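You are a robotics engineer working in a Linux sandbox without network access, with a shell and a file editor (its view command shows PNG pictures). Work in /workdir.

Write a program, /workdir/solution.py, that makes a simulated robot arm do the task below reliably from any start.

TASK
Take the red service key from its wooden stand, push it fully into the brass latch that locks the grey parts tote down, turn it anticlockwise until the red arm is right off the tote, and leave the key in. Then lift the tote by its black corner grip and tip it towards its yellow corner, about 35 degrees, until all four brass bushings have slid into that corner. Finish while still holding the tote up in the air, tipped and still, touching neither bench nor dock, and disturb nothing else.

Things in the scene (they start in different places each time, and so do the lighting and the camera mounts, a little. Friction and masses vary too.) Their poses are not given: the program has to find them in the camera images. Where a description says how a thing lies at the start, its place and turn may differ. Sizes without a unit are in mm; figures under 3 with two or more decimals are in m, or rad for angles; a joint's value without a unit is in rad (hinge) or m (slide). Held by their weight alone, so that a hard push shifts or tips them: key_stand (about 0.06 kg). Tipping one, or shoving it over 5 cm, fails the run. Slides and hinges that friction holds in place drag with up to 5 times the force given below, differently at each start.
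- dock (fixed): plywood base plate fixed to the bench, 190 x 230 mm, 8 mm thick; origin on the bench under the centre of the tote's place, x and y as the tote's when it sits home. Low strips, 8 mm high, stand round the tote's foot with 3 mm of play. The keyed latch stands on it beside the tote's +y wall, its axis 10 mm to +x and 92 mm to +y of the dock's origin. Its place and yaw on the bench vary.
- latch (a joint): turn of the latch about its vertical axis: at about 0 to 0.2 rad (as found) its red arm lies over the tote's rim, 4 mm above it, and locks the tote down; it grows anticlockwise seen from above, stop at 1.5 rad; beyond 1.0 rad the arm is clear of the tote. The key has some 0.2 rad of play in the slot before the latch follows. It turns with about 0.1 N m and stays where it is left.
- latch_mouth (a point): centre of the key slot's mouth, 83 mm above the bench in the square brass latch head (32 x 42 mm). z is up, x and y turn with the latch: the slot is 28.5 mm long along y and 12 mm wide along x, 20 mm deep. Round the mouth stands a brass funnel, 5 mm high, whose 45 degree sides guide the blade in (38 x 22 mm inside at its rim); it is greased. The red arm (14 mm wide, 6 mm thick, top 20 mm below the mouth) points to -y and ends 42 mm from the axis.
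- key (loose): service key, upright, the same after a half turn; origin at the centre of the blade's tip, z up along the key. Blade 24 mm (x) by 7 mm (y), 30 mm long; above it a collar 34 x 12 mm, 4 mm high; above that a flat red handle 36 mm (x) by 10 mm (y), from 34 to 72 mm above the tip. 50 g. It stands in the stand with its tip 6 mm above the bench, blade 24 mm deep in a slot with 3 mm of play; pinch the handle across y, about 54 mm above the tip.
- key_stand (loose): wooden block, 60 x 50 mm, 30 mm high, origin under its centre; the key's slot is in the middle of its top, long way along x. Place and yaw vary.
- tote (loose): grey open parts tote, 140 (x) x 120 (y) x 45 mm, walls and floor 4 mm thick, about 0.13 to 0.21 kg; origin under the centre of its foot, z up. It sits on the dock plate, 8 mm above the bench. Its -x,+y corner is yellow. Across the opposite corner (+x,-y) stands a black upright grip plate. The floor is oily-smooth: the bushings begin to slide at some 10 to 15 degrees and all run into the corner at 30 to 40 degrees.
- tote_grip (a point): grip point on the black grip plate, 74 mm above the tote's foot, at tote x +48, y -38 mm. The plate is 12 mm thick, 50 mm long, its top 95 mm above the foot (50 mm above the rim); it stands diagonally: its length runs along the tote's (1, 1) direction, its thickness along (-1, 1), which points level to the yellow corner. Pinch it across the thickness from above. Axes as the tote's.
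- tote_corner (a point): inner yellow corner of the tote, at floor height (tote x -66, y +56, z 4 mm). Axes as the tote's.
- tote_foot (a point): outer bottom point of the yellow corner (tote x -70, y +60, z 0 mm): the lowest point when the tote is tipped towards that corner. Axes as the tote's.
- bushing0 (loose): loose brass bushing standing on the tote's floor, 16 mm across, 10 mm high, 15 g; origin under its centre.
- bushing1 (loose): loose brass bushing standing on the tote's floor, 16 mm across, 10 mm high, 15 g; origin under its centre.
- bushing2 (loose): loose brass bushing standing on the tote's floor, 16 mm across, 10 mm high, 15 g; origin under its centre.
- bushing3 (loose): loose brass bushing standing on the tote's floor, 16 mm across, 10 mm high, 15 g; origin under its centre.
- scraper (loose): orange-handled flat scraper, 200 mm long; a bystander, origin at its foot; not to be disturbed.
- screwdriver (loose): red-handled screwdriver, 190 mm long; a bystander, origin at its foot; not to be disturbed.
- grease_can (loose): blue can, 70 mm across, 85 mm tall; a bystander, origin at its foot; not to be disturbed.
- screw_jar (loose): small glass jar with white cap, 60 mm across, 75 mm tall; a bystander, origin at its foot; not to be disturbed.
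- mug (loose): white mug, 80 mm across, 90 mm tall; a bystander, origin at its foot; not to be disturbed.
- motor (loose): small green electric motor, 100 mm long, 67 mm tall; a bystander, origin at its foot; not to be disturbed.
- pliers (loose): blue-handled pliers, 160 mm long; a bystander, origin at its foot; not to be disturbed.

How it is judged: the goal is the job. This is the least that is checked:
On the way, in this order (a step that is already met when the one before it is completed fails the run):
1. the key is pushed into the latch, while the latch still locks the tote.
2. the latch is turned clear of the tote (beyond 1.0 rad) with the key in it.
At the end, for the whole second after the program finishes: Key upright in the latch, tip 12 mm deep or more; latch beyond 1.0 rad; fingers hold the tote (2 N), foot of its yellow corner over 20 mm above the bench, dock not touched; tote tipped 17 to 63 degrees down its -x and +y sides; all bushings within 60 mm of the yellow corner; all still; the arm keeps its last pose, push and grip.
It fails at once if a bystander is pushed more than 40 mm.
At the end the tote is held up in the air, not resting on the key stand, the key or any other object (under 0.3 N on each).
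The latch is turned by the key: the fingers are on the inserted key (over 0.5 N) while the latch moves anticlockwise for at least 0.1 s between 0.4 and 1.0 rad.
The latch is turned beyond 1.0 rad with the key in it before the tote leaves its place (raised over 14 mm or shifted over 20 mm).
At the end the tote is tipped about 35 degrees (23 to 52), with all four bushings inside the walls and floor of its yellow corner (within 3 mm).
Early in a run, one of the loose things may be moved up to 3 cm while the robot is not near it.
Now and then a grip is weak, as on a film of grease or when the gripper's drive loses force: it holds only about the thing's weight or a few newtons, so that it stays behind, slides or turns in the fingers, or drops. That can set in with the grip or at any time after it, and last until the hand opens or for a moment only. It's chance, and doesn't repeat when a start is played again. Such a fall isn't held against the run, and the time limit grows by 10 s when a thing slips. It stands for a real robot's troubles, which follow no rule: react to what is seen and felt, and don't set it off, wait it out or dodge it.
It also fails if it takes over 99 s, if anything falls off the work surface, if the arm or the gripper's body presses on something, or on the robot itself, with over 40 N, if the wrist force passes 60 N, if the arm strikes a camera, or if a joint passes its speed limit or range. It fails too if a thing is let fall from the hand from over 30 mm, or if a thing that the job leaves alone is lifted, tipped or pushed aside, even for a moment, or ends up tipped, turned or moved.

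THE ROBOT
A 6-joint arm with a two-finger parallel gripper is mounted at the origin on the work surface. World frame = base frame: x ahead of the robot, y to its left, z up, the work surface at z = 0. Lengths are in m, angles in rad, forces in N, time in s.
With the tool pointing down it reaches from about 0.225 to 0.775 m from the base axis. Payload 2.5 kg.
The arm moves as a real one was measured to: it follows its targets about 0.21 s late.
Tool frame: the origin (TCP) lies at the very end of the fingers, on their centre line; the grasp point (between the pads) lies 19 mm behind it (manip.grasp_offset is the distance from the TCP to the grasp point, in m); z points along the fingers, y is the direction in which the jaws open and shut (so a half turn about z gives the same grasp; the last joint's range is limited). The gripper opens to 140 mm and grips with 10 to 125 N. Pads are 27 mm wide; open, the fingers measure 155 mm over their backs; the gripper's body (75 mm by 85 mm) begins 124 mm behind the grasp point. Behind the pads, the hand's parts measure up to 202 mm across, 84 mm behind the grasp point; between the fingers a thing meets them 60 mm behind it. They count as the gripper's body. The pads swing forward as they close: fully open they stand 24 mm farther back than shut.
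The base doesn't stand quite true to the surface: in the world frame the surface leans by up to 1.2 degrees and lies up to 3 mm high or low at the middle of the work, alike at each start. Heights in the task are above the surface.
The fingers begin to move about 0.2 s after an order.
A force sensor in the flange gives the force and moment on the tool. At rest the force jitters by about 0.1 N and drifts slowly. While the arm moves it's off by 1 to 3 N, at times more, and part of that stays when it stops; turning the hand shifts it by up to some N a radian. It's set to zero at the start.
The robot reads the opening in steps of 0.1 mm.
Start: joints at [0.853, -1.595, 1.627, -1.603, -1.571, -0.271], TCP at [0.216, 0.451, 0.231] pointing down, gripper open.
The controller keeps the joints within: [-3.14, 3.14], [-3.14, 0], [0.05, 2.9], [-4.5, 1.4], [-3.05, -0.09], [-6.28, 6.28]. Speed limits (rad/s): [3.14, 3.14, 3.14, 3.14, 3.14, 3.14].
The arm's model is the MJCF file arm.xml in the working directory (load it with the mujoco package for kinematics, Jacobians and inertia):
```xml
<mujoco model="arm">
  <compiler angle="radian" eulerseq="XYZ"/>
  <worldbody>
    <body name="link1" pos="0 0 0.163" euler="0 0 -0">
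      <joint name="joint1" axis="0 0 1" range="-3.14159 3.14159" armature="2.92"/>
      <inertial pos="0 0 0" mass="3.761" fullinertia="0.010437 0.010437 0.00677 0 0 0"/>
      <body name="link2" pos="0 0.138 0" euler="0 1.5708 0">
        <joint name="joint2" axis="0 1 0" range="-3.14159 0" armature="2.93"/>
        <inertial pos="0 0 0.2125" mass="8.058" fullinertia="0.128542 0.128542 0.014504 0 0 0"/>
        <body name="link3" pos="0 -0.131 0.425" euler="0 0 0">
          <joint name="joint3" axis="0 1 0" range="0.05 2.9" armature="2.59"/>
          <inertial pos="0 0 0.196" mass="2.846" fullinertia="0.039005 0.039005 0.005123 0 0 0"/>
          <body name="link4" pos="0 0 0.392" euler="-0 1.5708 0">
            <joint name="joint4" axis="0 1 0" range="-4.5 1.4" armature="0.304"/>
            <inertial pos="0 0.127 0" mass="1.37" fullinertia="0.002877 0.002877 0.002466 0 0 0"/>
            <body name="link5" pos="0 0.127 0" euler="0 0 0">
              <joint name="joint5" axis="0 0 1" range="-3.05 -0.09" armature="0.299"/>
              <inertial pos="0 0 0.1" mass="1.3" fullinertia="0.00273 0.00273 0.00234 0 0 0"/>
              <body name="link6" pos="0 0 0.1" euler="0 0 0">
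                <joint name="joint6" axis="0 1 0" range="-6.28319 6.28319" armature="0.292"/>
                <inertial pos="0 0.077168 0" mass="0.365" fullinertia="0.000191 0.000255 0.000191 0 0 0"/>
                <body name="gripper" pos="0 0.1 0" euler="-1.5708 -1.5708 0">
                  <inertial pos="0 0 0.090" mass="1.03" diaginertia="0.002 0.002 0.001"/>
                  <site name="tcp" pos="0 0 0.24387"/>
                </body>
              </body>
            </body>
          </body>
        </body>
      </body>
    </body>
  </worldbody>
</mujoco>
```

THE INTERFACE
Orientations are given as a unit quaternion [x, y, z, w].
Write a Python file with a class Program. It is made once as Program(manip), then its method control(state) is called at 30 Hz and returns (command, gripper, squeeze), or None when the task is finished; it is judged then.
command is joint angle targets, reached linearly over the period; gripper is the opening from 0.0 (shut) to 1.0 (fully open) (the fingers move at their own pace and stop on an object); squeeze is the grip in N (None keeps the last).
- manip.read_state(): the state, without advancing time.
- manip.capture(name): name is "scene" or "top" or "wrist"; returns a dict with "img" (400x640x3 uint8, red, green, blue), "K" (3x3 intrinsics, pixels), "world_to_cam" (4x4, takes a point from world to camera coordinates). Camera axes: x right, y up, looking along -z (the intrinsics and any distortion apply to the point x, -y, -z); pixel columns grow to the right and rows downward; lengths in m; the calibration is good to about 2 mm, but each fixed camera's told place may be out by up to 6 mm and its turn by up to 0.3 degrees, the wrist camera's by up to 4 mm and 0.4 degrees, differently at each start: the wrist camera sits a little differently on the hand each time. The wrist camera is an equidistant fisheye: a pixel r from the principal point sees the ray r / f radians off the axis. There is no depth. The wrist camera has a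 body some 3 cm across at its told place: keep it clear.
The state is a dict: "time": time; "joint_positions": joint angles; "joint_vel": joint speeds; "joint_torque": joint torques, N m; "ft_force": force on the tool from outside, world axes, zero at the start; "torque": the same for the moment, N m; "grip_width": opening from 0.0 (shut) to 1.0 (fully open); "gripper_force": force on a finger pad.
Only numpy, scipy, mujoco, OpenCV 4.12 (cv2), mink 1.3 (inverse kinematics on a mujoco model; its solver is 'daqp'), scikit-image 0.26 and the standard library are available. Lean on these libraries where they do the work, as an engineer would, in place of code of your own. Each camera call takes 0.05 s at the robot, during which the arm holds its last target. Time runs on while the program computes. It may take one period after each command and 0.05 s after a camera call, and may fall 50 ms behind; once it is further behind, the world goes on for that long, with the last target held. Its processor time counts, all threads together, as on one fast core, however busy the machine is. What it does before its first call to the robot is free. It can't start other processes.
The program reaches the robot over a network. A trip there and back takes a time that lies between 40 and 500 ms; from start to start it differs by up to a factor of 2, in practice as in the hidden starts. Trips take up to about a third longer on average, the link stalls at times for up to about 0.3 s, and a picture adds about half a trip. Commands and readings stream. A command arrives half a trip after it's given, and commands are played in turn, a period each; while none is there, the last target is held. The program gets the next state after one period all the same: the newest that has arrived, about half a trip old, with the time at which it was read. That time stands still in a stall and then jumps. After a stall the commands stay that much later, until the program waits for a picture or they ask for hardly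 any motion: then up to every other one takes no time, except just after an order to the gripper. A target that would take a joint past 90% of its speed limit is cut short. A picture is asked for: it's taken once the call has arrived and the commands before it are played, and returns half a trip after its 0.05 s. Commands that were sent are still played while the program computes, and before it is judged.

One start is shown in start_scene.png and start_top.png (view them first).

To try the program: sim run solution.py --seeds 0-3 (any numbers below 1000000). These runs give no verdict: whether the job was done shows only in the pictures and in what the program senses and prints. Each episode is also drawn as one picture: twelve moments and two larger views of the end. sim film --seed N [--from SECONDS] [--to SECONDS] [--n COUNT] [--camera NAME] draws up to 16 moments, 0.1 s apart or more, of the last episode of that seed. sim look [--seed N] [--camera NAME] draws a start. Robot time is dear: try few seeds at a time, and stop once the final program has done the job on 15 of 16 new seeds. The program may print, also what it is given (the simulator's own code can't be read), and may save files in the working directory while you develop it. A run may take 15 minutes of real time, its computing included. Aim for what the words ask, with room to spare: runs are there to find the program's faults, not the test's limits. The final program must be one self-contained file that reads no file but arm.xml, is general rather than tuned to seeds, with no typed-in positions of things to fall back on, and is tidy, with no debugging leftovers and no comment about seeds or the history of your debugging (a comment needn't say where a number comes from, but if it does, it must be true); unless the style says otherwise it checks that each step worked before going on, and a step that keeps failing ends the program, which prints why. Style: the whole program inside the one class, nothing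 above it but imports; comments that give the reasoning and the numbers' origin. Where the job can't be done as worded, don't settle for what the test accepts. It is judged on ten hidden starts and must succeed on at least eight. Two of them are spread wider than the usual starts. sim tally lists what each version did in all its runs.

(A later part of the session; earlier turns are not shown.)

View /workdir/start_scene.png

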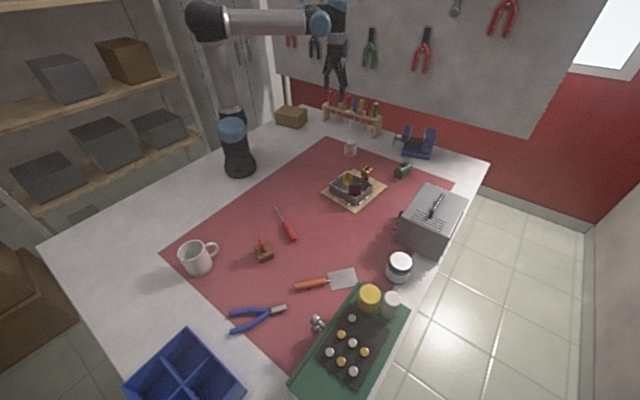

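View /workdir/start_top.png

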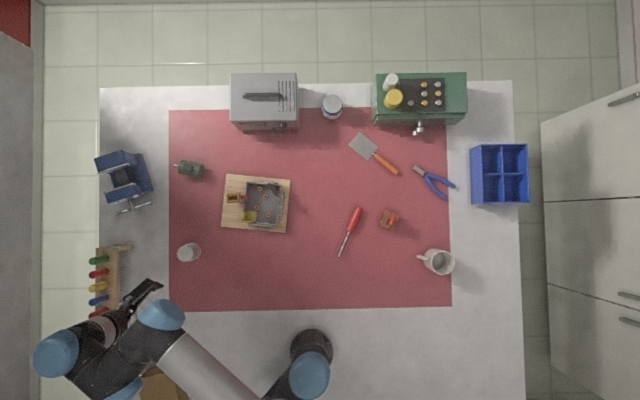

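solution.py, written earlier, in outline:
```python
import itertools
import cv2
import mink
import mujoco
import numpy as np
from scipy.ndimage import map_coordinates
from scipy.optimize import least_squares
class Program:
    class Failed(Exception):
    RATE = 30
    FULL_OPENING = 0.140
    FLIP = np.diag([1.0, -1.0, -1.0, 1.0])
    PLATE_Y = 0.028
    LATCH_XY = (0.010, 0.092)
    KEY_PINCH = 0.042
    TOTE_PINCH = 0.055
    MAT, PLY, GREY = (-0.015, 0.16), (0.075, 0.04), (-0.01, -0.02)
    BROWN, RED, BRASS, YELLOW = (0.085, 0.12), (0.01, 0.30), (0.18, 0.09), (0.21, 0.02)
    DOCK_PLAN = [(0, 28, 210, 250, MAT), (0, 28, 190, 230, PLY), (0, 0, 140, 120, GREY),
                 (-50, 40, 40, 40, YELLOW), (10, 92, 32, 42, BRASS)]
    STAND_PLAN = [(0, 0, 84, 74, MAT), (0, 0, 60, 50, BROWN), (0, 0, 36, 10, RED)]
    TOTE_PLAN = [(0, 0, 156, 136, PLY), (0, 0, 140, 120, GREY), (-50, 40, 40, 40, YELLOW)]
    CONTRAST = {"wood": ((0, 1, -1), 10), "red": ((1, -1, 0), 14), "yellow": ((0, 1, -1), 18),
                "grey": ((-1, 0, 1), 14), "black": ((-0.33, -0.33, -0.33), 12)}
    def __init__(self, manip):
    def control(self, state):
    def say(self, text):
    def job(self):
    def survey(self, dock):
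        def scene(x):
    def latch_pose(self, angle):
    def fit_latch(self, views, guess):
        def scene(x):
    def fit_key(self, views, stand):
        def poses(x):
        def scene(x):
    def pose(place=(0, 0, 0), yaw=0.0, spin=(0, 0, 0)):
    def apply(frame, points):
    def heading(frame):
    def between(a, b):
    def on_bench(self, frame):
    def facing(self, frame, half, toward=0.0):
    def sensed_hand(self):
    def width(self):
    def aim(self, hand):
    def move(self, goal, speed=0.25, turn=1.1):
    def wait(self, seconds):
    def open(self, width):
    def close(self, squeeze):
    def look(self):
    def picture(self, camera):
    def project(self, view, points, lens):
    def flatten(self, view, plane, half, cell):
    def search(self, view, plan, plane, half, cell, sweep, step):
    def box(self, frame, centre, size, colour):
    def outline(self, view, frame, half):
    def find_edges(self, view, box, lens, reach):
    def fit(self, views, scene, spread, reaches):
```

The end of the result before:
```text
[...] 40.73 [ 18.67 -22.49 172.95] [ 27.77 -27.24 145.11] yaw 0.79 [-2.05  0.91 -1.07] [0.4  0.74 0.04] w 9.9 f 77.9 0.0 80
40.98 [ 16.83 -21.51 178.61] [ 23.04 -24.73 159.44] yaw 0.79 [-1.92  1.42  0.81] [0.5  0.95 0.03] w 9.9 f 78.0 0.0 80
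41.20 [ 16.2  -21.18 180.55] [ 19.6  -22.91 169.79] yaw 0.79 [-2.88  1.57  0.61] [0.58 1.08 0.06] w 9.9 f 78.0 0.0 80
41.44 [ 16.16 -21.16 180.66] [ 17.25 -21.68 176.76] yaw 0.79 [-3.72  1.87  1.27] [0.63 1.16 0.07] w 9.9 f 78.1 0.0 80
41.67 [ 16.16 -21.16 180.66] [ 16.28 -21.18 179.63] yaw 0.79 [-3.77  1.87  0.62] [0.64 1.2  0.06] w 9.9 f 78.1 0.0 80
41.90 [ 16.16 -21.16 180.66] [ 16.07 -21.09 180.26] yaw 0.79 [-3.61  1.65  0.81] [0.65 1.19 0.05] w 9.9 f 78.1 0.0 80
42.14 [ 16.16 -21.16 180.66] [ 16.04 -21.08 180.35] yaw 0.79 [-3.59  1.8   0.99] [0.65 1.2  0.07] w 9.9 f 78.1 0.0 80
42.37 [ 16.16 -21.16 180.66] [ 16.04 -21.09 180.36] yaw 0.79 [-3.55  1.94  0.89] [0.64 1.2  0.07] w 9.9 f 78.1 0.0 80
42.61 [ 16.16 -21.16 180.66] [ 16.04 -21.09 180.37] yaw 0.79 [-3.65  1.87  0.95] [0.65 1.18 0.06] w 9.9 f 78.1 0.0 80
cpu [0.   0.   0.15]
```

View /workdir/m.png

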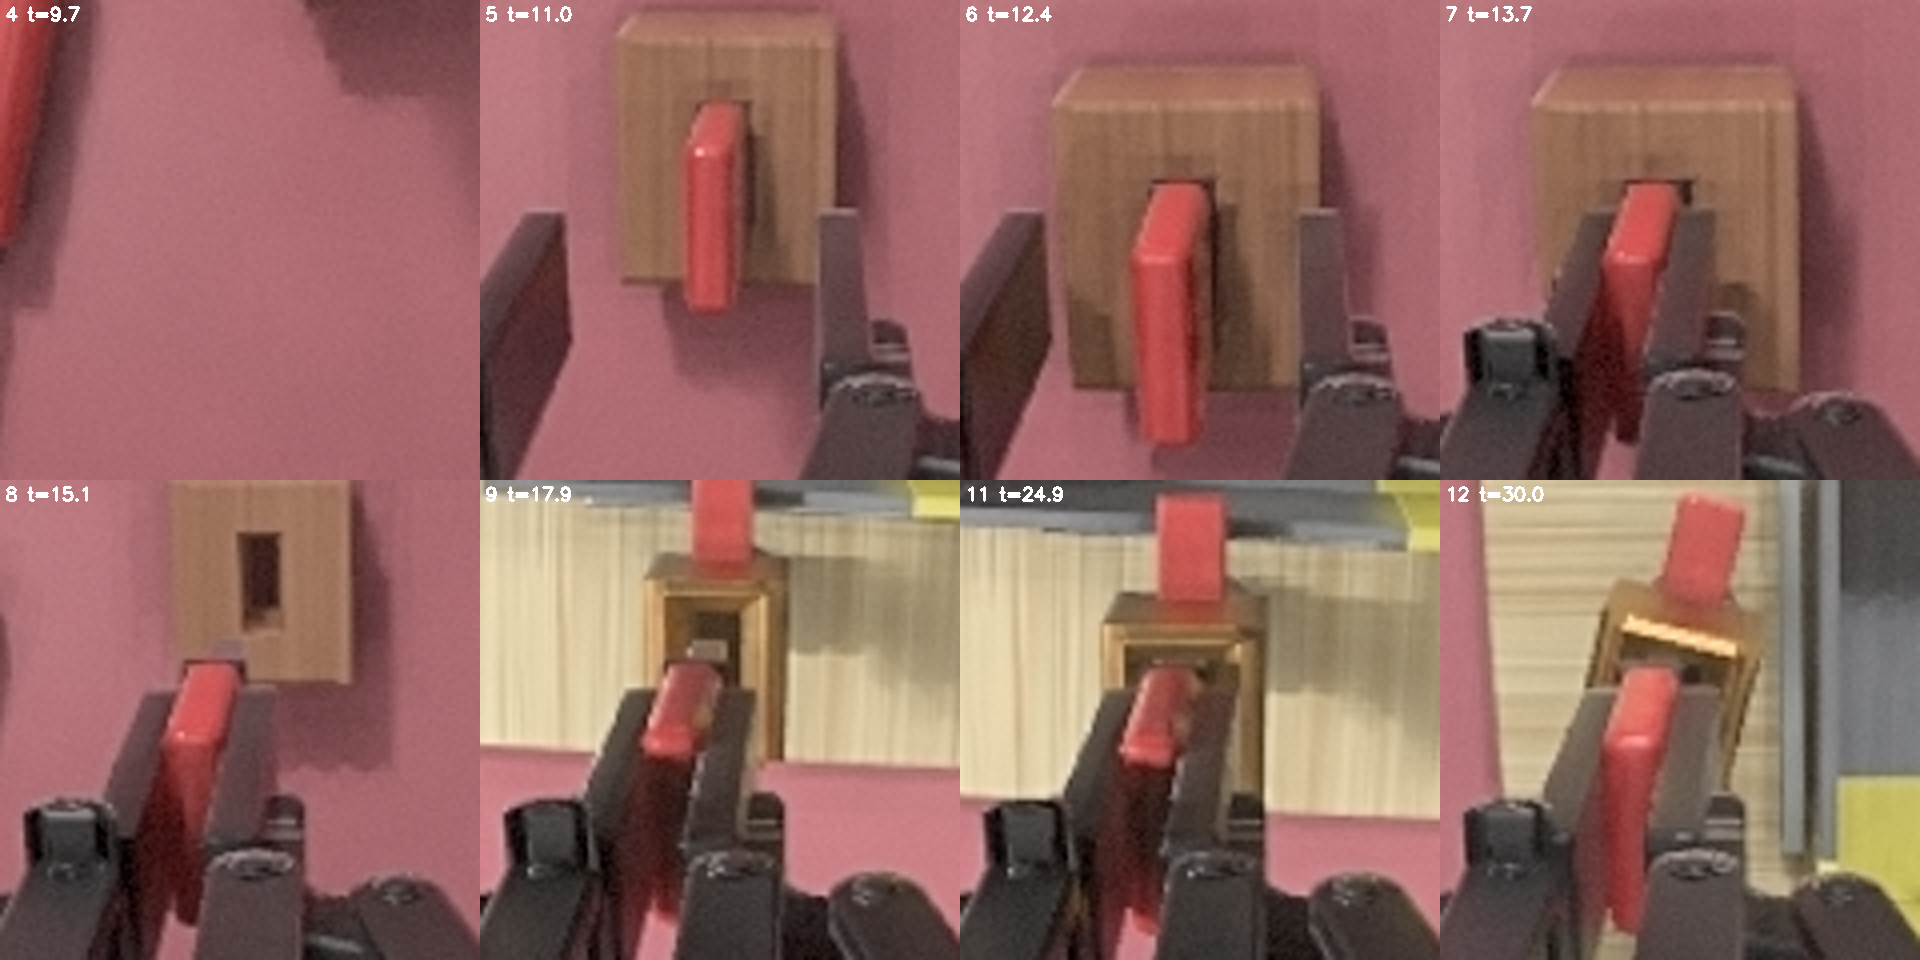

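```bash
cd /workdir; cat > dev/lib.py <<'E'
import sys;sys.path.insert(0,'/workdir')
from solution import *
import pickle,time
np.set_printoptions(precision=4,suppress=True,linewidth=200)
class M:
    def capture(s,c): return s.v
def load(name):
    d=pickle.load(open(name,'rb'));m=M();P=Program(m);V=[]
    for p in d['pics']:
        m.v=p;V.append(P.picture(p['camera']))
    P.lens=d['lens'];P.dock=d['dock'];P.state={'time':0}
    return P,V,d
def draw(P,v,boxes,lens,z=3,reach=3):
    im=cv2.resize(v['img'][:,:,::-1],None,fx=z,fy=z,interpolation=cv2.INTER_CUBIC)
    for b in boxes:
        pts,_=P.outline(v,b[0],b[1])
        for a in P.project(v,P.apply(b[0],pts),lens): cv2.circle(im,tuple(int(q) for q in a*z+(z-1)/2+.5),1,(255,0,0),-1)
        for a in P.find_edges(v,b,lens,reach)[1]: cv2.circle(im,tuple(int(q) for q in a*z+(z-1)/2+.5),1,(0,255,0),-1)
    return im
E
cat > dev/t2.py <<'E'
from lib import *
P,V,d=load(sys.argv[1])
X=np.array([[0,.9676,.2524,.0845],[1,0,0,.0195],[0,.2524,-.9676,-.2232],[0,0,0,1]])
for i,v in enumerate(V):
    if v['fisheye']: print(i,(np.linalg.inv(v['hand']@P.FLIP)@np.linalg.inv(v['world_to_cam']))[:3,3]*1e3)
dock=P.dock
def scene(x):
    plate = dock @ P.pose(x[7:10], x[10], (x[11], x[12], 0))
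    return [P.box(plate, (0, 28, 4), (190, 230, 8), "wood")], x[:7]
spread = [0.003] * 3 + [0.005] * 3 + [0.005] + [0.02] * 3 + [0.1, 0.02, 0.02]
for idx in ([1,2,3],[1,2,3,9,12,13,14,15,18],[9,11,12,13,14,15,16,17,18]):
    x,s=P.fit([V[i] for i in idx],scene,spread,(16,6,3,3,2));print(x,s,scene(x)[0][0][0][:3,2])
    if len(idx)==3: cv2.imwrite('m.png',np.hstack([draw(P,V[i],*scene(x))[100:900,550:1350] for i in (1,2,3)]))
E
python dev/t2.py data/r_580516.pkl
```

View /workdir/m.png

```text
1 [  84.6894   19.3279 -223.3745]
2 [  84.8921   19.3011 -223.1014]
3 [  84.4031   19.5089 -223.1991]
4 [  84.7535   19.386  -223.1694]
5 [  83.6859   19.2347 -223.9323]
6 [  84.523    19.5365 -223.6338]
7 [  84.5449   19.5745 -223.3163]
8 [  84.5745   19.5932 -222.0482]
9 [  84.548    19.5282 -224.1434]
11 [  84.539    19.5395 -223.5223]
12 [  84.5855   19.3615 -223.302 ]
13 [  84.5912   19.5543 -221.8847]
14 [  84.8316   19.5633 -223.1742]
15 [  83.9536   19.0044 -224.0541]
16 [  84.597    19.4931 -223.8504]
17 [  84.5211   19.5366 -222.7687]
18 [  84.5296   19.3944 -223.0037]
[-0.0004 -0.0072 -0.0018  0.0108  0.0047 -0.      0.      0.     -0.     -0.0002  0.0003  0.0014 -0.0006] [0.7162] [ 0.0134 -0.0116  0.9998]
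[-0.0028 -0.0016  0.0004 -0.0019 -0.0007  0.006  -0.0008 -0.0004  0.0004  0.0008 -0.0074 -0.0105 -0.0027] [0.6693] [ 0.0076 -0.0009  1.    ]
[-0.0042 -0.0015 -0.0018 -0.0023 -0.0039  0.0054  0.005  -0.0005  0.0003  0.0004 -0.0077 -0.0077 -0.0033] [0.6852] [ 0.0079 -0.0037  1.    ]
```

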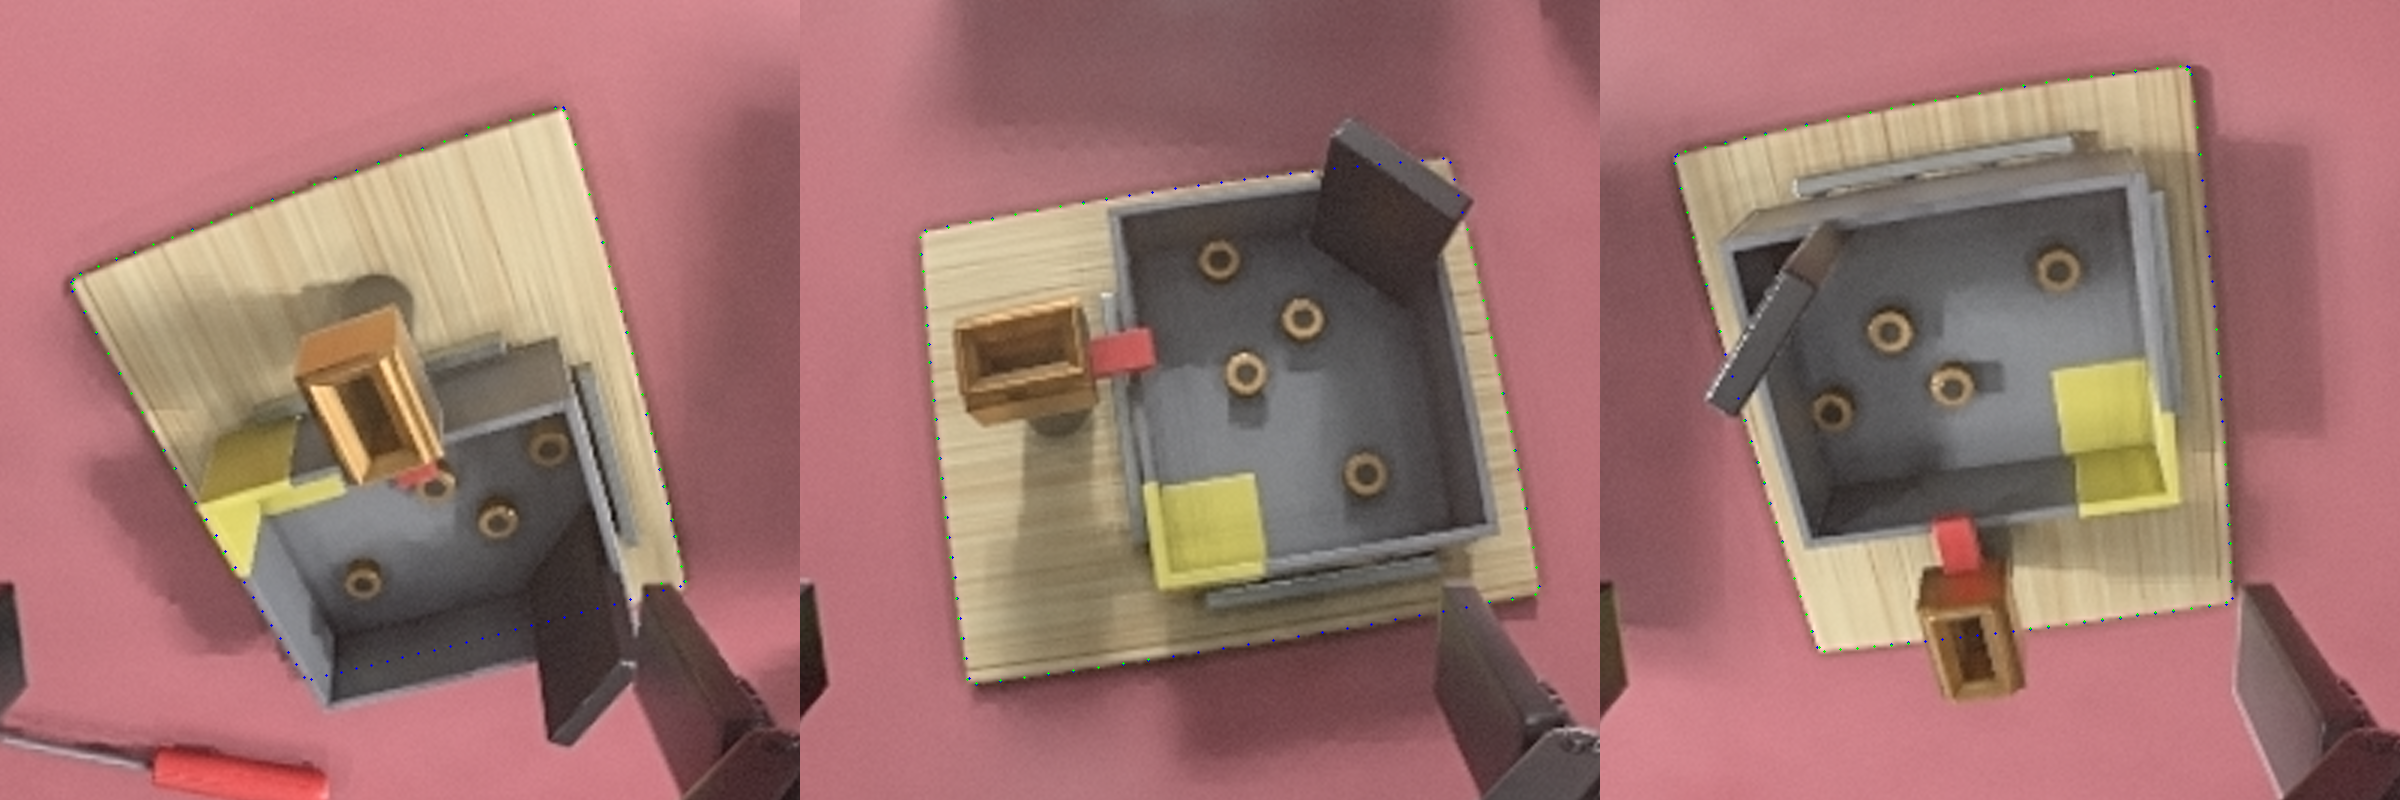

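```bash
cd /workdir; cat > dev/t3.py <<'E'
from lib import *
P,V,d=load('data/r_580516.pkl')
p1,_=pickle.load(open('data/p1.pkl','rb'));V0=[]
for p in p1:
    P.manip.v=p;V0.append(P.picture('wrist'))
dock1=P.dock;dock0=P.pose((.5253,.0234,-.002),-.341)
def prep(V,mode):
    for v in V:
        w,r=v['tint'][...,0],v['tint'][...,1];S=v['rgb'].sum(2)+20
        Sb=cv2.GaussianBlur(S,(0,0),4)
        k=S/Sb if mode=='raw' else 1
        v['wood']=400*w*k;v['red']=400*r*k;v['yellow']=400*w*k;v['grey']=-400*(w+r)*k;v['black']=-60*np.log(S)
        if mode=='mix': v['wood']=200*(w-r)
for mode in ('raw','norm','mix'):
  prep(V,mode);prep(V0,mode)
  for dock,W,sets in ((dock0,V0,([0,1,2,3,4,5,6,7,8,9,10],)),(dock1,V,([1,2,3],[1,2,3,9],[1,2,3,9,11]))):
    def scene(x):
        plate = dock @ P.pose(x[7:10], x[10], (x[11], x[12], 0));tote=plate@P.pose((x[13],x[14],.008),x[15]);la=plate@P.pose((.01,.092,0),x[16]+.1)
        a,b=40+x[18],40+x[19]
        return [P.box(plate, (0, 28+x[17], 4), (190, 230, 8), "wood"),P.box(la,(0,-31,60),(14,22,6),'red'),
          P.box(tote,(0,0,22.5),(140,120,45),'grey'),P.box(tote,(-70+a/2,60-a/2,4),(a,a,0),'yellow'),
          P.box(tote,(-70+b/2,58,22.5),(b,4,45),'yellow'),P.box(tote,(-68,60-b/2,22.5),(4,b,45),'yellow'),
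          P.box(tote@P.pose((.048,-.038,0),np.pi/4),(0,0,50),(50,12,90),'black')], x[:7]
    spread = [0.002] * 3 + [0.004] * 3 + [0.003] + [0.02] * 3 + [0.1, 0.02, 0.02]+[.002,.002,.02,.2,2,3,3]
    for idx in sets:
        t=time.process_time();x,s=P.fit([W[i] for i in idx],scene,spread,(10,6,3,3));B=scene(x)[0]
        print(mode,idx,'lens',x[:3]*1e3,np.degrees(x[3:6]),x[6].round(4),'\n    n',B[0][0][:3,2],'arm',B[1][0][:3,3]*1e3,x[13:],s.round(2),round(time.process_time()-t,2))
    if mode=='norm' and dock is dock1: cv2.imwrite('m.png',np.hstack([draw(P,V[i],*scene(x))[100:900,550:1350] for i in (1,2,3)]))
E
python dev/t3.py
```

View /workdir/m.png

```text
raw [0, 1, 2, 3, 4, 5, 6, 7, 8, 9, 10] lens [ 2.2036 -1.6147 -0.133 ] [-0.0992  0.2949  0.4565] -0.0063 
    n [ 0.0132 -0.0063  0.9999] arm [560.7434  75.8883  59.9421] [ 0.0002  0.0007 -0.0025  0.0625 -0.1134  1.502  -5.2924] [0.69 0.72 0.27 0.44 0.19 0.18 0.42] 4.69
raw [1, 2, 3] lens [-0.5343 -0.8317 -1.984 ] [-0.2346  0.2802  0.5416] -0.0002 
    n [ 0.0015 -0.0058  1.    ] arm [534.7899 109.7781  58.8202] [ 0.0002  0.0001  0.0014 -0.0496 -0.0404 -0.01   -7.7322] [0.65 0.7  0.27 0.46 0.14 0.25 0.44] 1.49
raw [1, 2, 3, 9] lens [-2.0427 -2.4648  1.9979] [0.0571 0.0198 1.2979] -0.0098 
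    n [ 0.0054 -0.0066  1.    ] arm [535.0259 109.4104  59.3713] [-0.0002  0.0002  0.0004 -0.0592  0.1785  0.2476 -5.8581] [0.65 0.74 0.32 0.45 0.16 0.29 0.41] 2.14
raw [1, 2, 3, 9, 11] lens [-2.2808 -2.6376  0.0031] [ 0.0773 -0.012   1.2299] -0.0038 
    n [ 0.0071 -0.0074  0.9999] arm [534.9742 109.5007  59.2548] [-0.0004  0.0001 -0.0003 -0.0648  0.0471  0.2185 -6.1756] [0.68 0.75 0.38 0.45 0.16 0.29 0.4 ] 2.57
norm [0, 1, 2, 3, 4, 5, 6, 7, 8, 9, 10] lens [ 2.0296 -1.6605 -0.1288] [-0.0726  0.2708  0.4575] -0.0075 
    n [ 0.0103 -0.0072  0.9999] arm [560.4746  75.7042  60.3789] [ 0.0005  0.001   0.0005  0.0668  0.1693 -0.9364  0.4959] [0.6  0.59 0.22 0.44 0.2  0.08 0.42] 3.87
norm [1, 2, 3] lens [-0.8342 -0.2761  0.6519] [-0.3714  0.2122  0.8137] 0.0009 
    n [ 0.0001 -0.0123  0.9999] arm [533.9704 109.1868  58.8029] [ 0.0001  0.0008  0.0046 -0.0685 -0.0961  0.8045 -1.0734] [0.59 0.52 0.15 0.43 0.1  0.21 0.45] 1.69
norm [1, 2, 3, 9] lens [-2.4592 -2.5389 -0.0094] [ 0.0328 -0.0505  1.4303] -0.0009 
    n [ 0.0018 -0.0107  0.9999] arm [534.2976 108.9652  59.3614] [ 0.0001  0.0004  0.0019 -0.07    0.1677 -0.1845 -7.5601] [0.61 0.56 0.18 0.43 0.1  0.14 0.4 ] 2.09
norm [1, 2, 3, 9, 11] lens [-2.5225 -2.6692 -0.5116] [ 0.0631 -0.0652  1.5517] -0.0006 
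    n [ 0.0041 -0.01    0.9999] arm [534.5674 108.661   59.3877] [-0.      0.0007  0.0004 -0.0708  0.4935 -0.303  -5.7659] [0.62 0.57 0.21 0.42 0.04 0.12 0.41] 2.58
mix [0, 1, 2, 3, 4, 5, 6, 7, 8, 9, 10] lens [ 2.1769 -1.6887 -0.1282] [-0.0651  0.2893  0.457 ] -0.0076 
    n [ 0.01   -0.0074  0.9999] arm [560.4885  75.701   60.417 ] [ 0.0003  0.0009  0.0001  0.0635  0.0385 -0.9361  0.5029] [0.8  0.59 0.21 0.44 0.21 0.07 0.42] 4.17
mix [1, 2, 3] lens [-0.333  -1.706  -0.1425] [-0.1678  0.2934  0.0106] -0.0003 
    n [ 0.0031 -0.0145  0.9999] arm [534.0439 108.9654  59.1669] [-0.0004  0.0013  0.0074 -0.0813  0.1725  1.5633 -6.8165] [0.85 0.47 0.16 0.43 0.03 0.19 0.44] 2.04
mix [1, 2, 3, 9] lens [-3.1948 -2.5395  0.6848] [ 0.0374 -0.1778  1.2794] -0.0042 
    n [ 0.0011 -0.0139  0.9999] arm [534.4001 108.7703  59.594 ] [  0.       0.0006   0.0036  -0.0729   0.2132  -0.2304 -11.7507] [0.83 0.59 0.18 0.43 0.   0.14 0.41] 2.42
mix [1, 2, 3, 9, 11] lens [-2.8503 -2.3381 -0.177 ] [ 0.0062 -0.1137  1.2257] -0.0031 
    n [ 0.0046 -0.0105  0.9999] arm [534.5863 108.7808  59.3506] [-0.0002  0.0006  0.0007 -0.0773  0.3417 -0.3514 -8.0618] [0.84 0.59 0.21 0.43 0.08 0.17 0.41] 2.74
```

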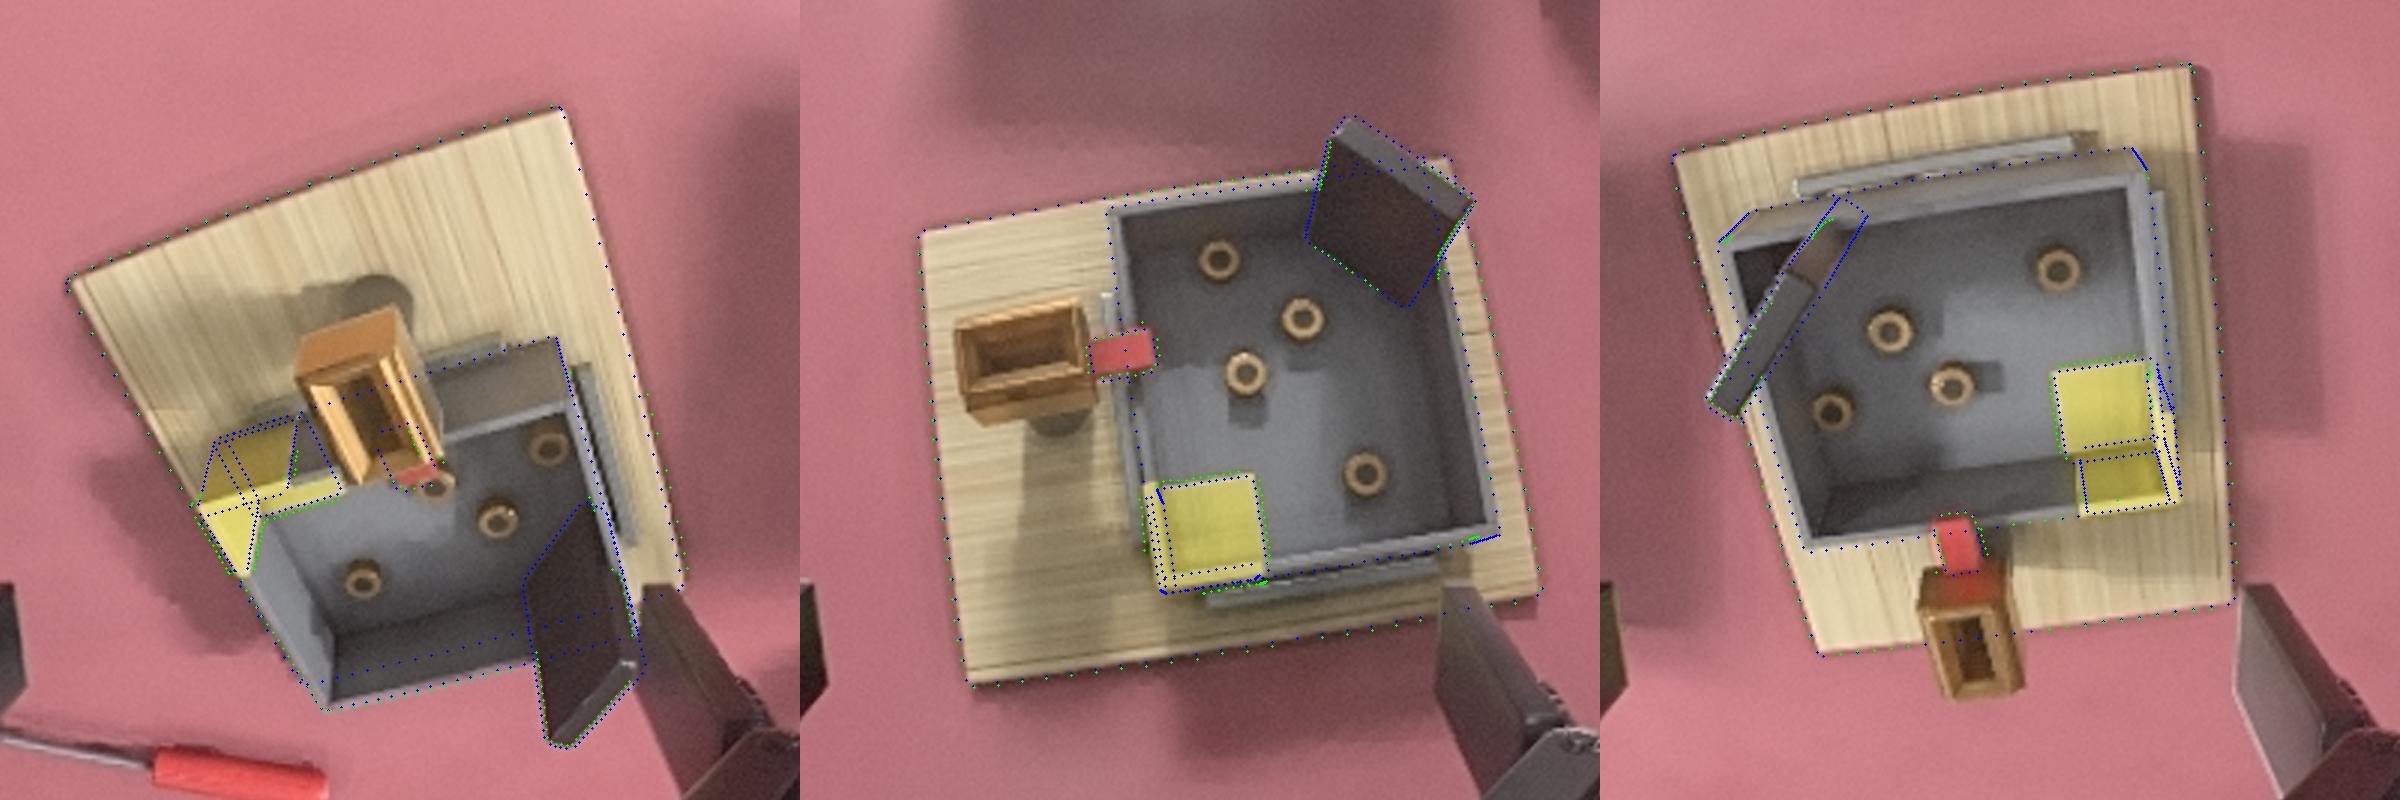

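```bash
cd /workdir; cat > dev/t4.py <<'E'
from lib import *
P,V,d=load('data/r_580516.pkl')
cm=lambda a,lo,hi:cv2.applyColorMap(np.uint8(np.clip((a-lo)/(hi-lo),0,1)*255),cv2.COLORMAP_TURBO)
rows=[]
R=lambda a:cv2.resize(a,(360,480),interpolation=cv2.INTER_NEAREST)
a=[];b=[]
for i in (7,8,9,11,12):
    v=V[i];a.append(R(v['img'][180:300,250:340,::-1]));b.append(R(cm(v['tint'][180:300,250:340,1],0,.5)))
c=[]
for i in (15,17,18):
    v=V[i];T=v['hand']@np.linalg.inv(P.pose((.048,-.038,.055),np.pi/4)) if i>15 else P.dock@P.pose((0,0,.008))
    f,_=P.flatten(v,T@P.pose((0,0,.012)),(.075,.075),.0005);c+=[cm(f[::-1,:,0],-.05,.25),cm(f[::-1,:,1],-.05,.2)]
cv2.imwrite('m.png',np.vstack([np.hstack(a),np.hstack(b),np.hstack(c)]))
E
python dev/t4.py
```

View /workdir/m.png

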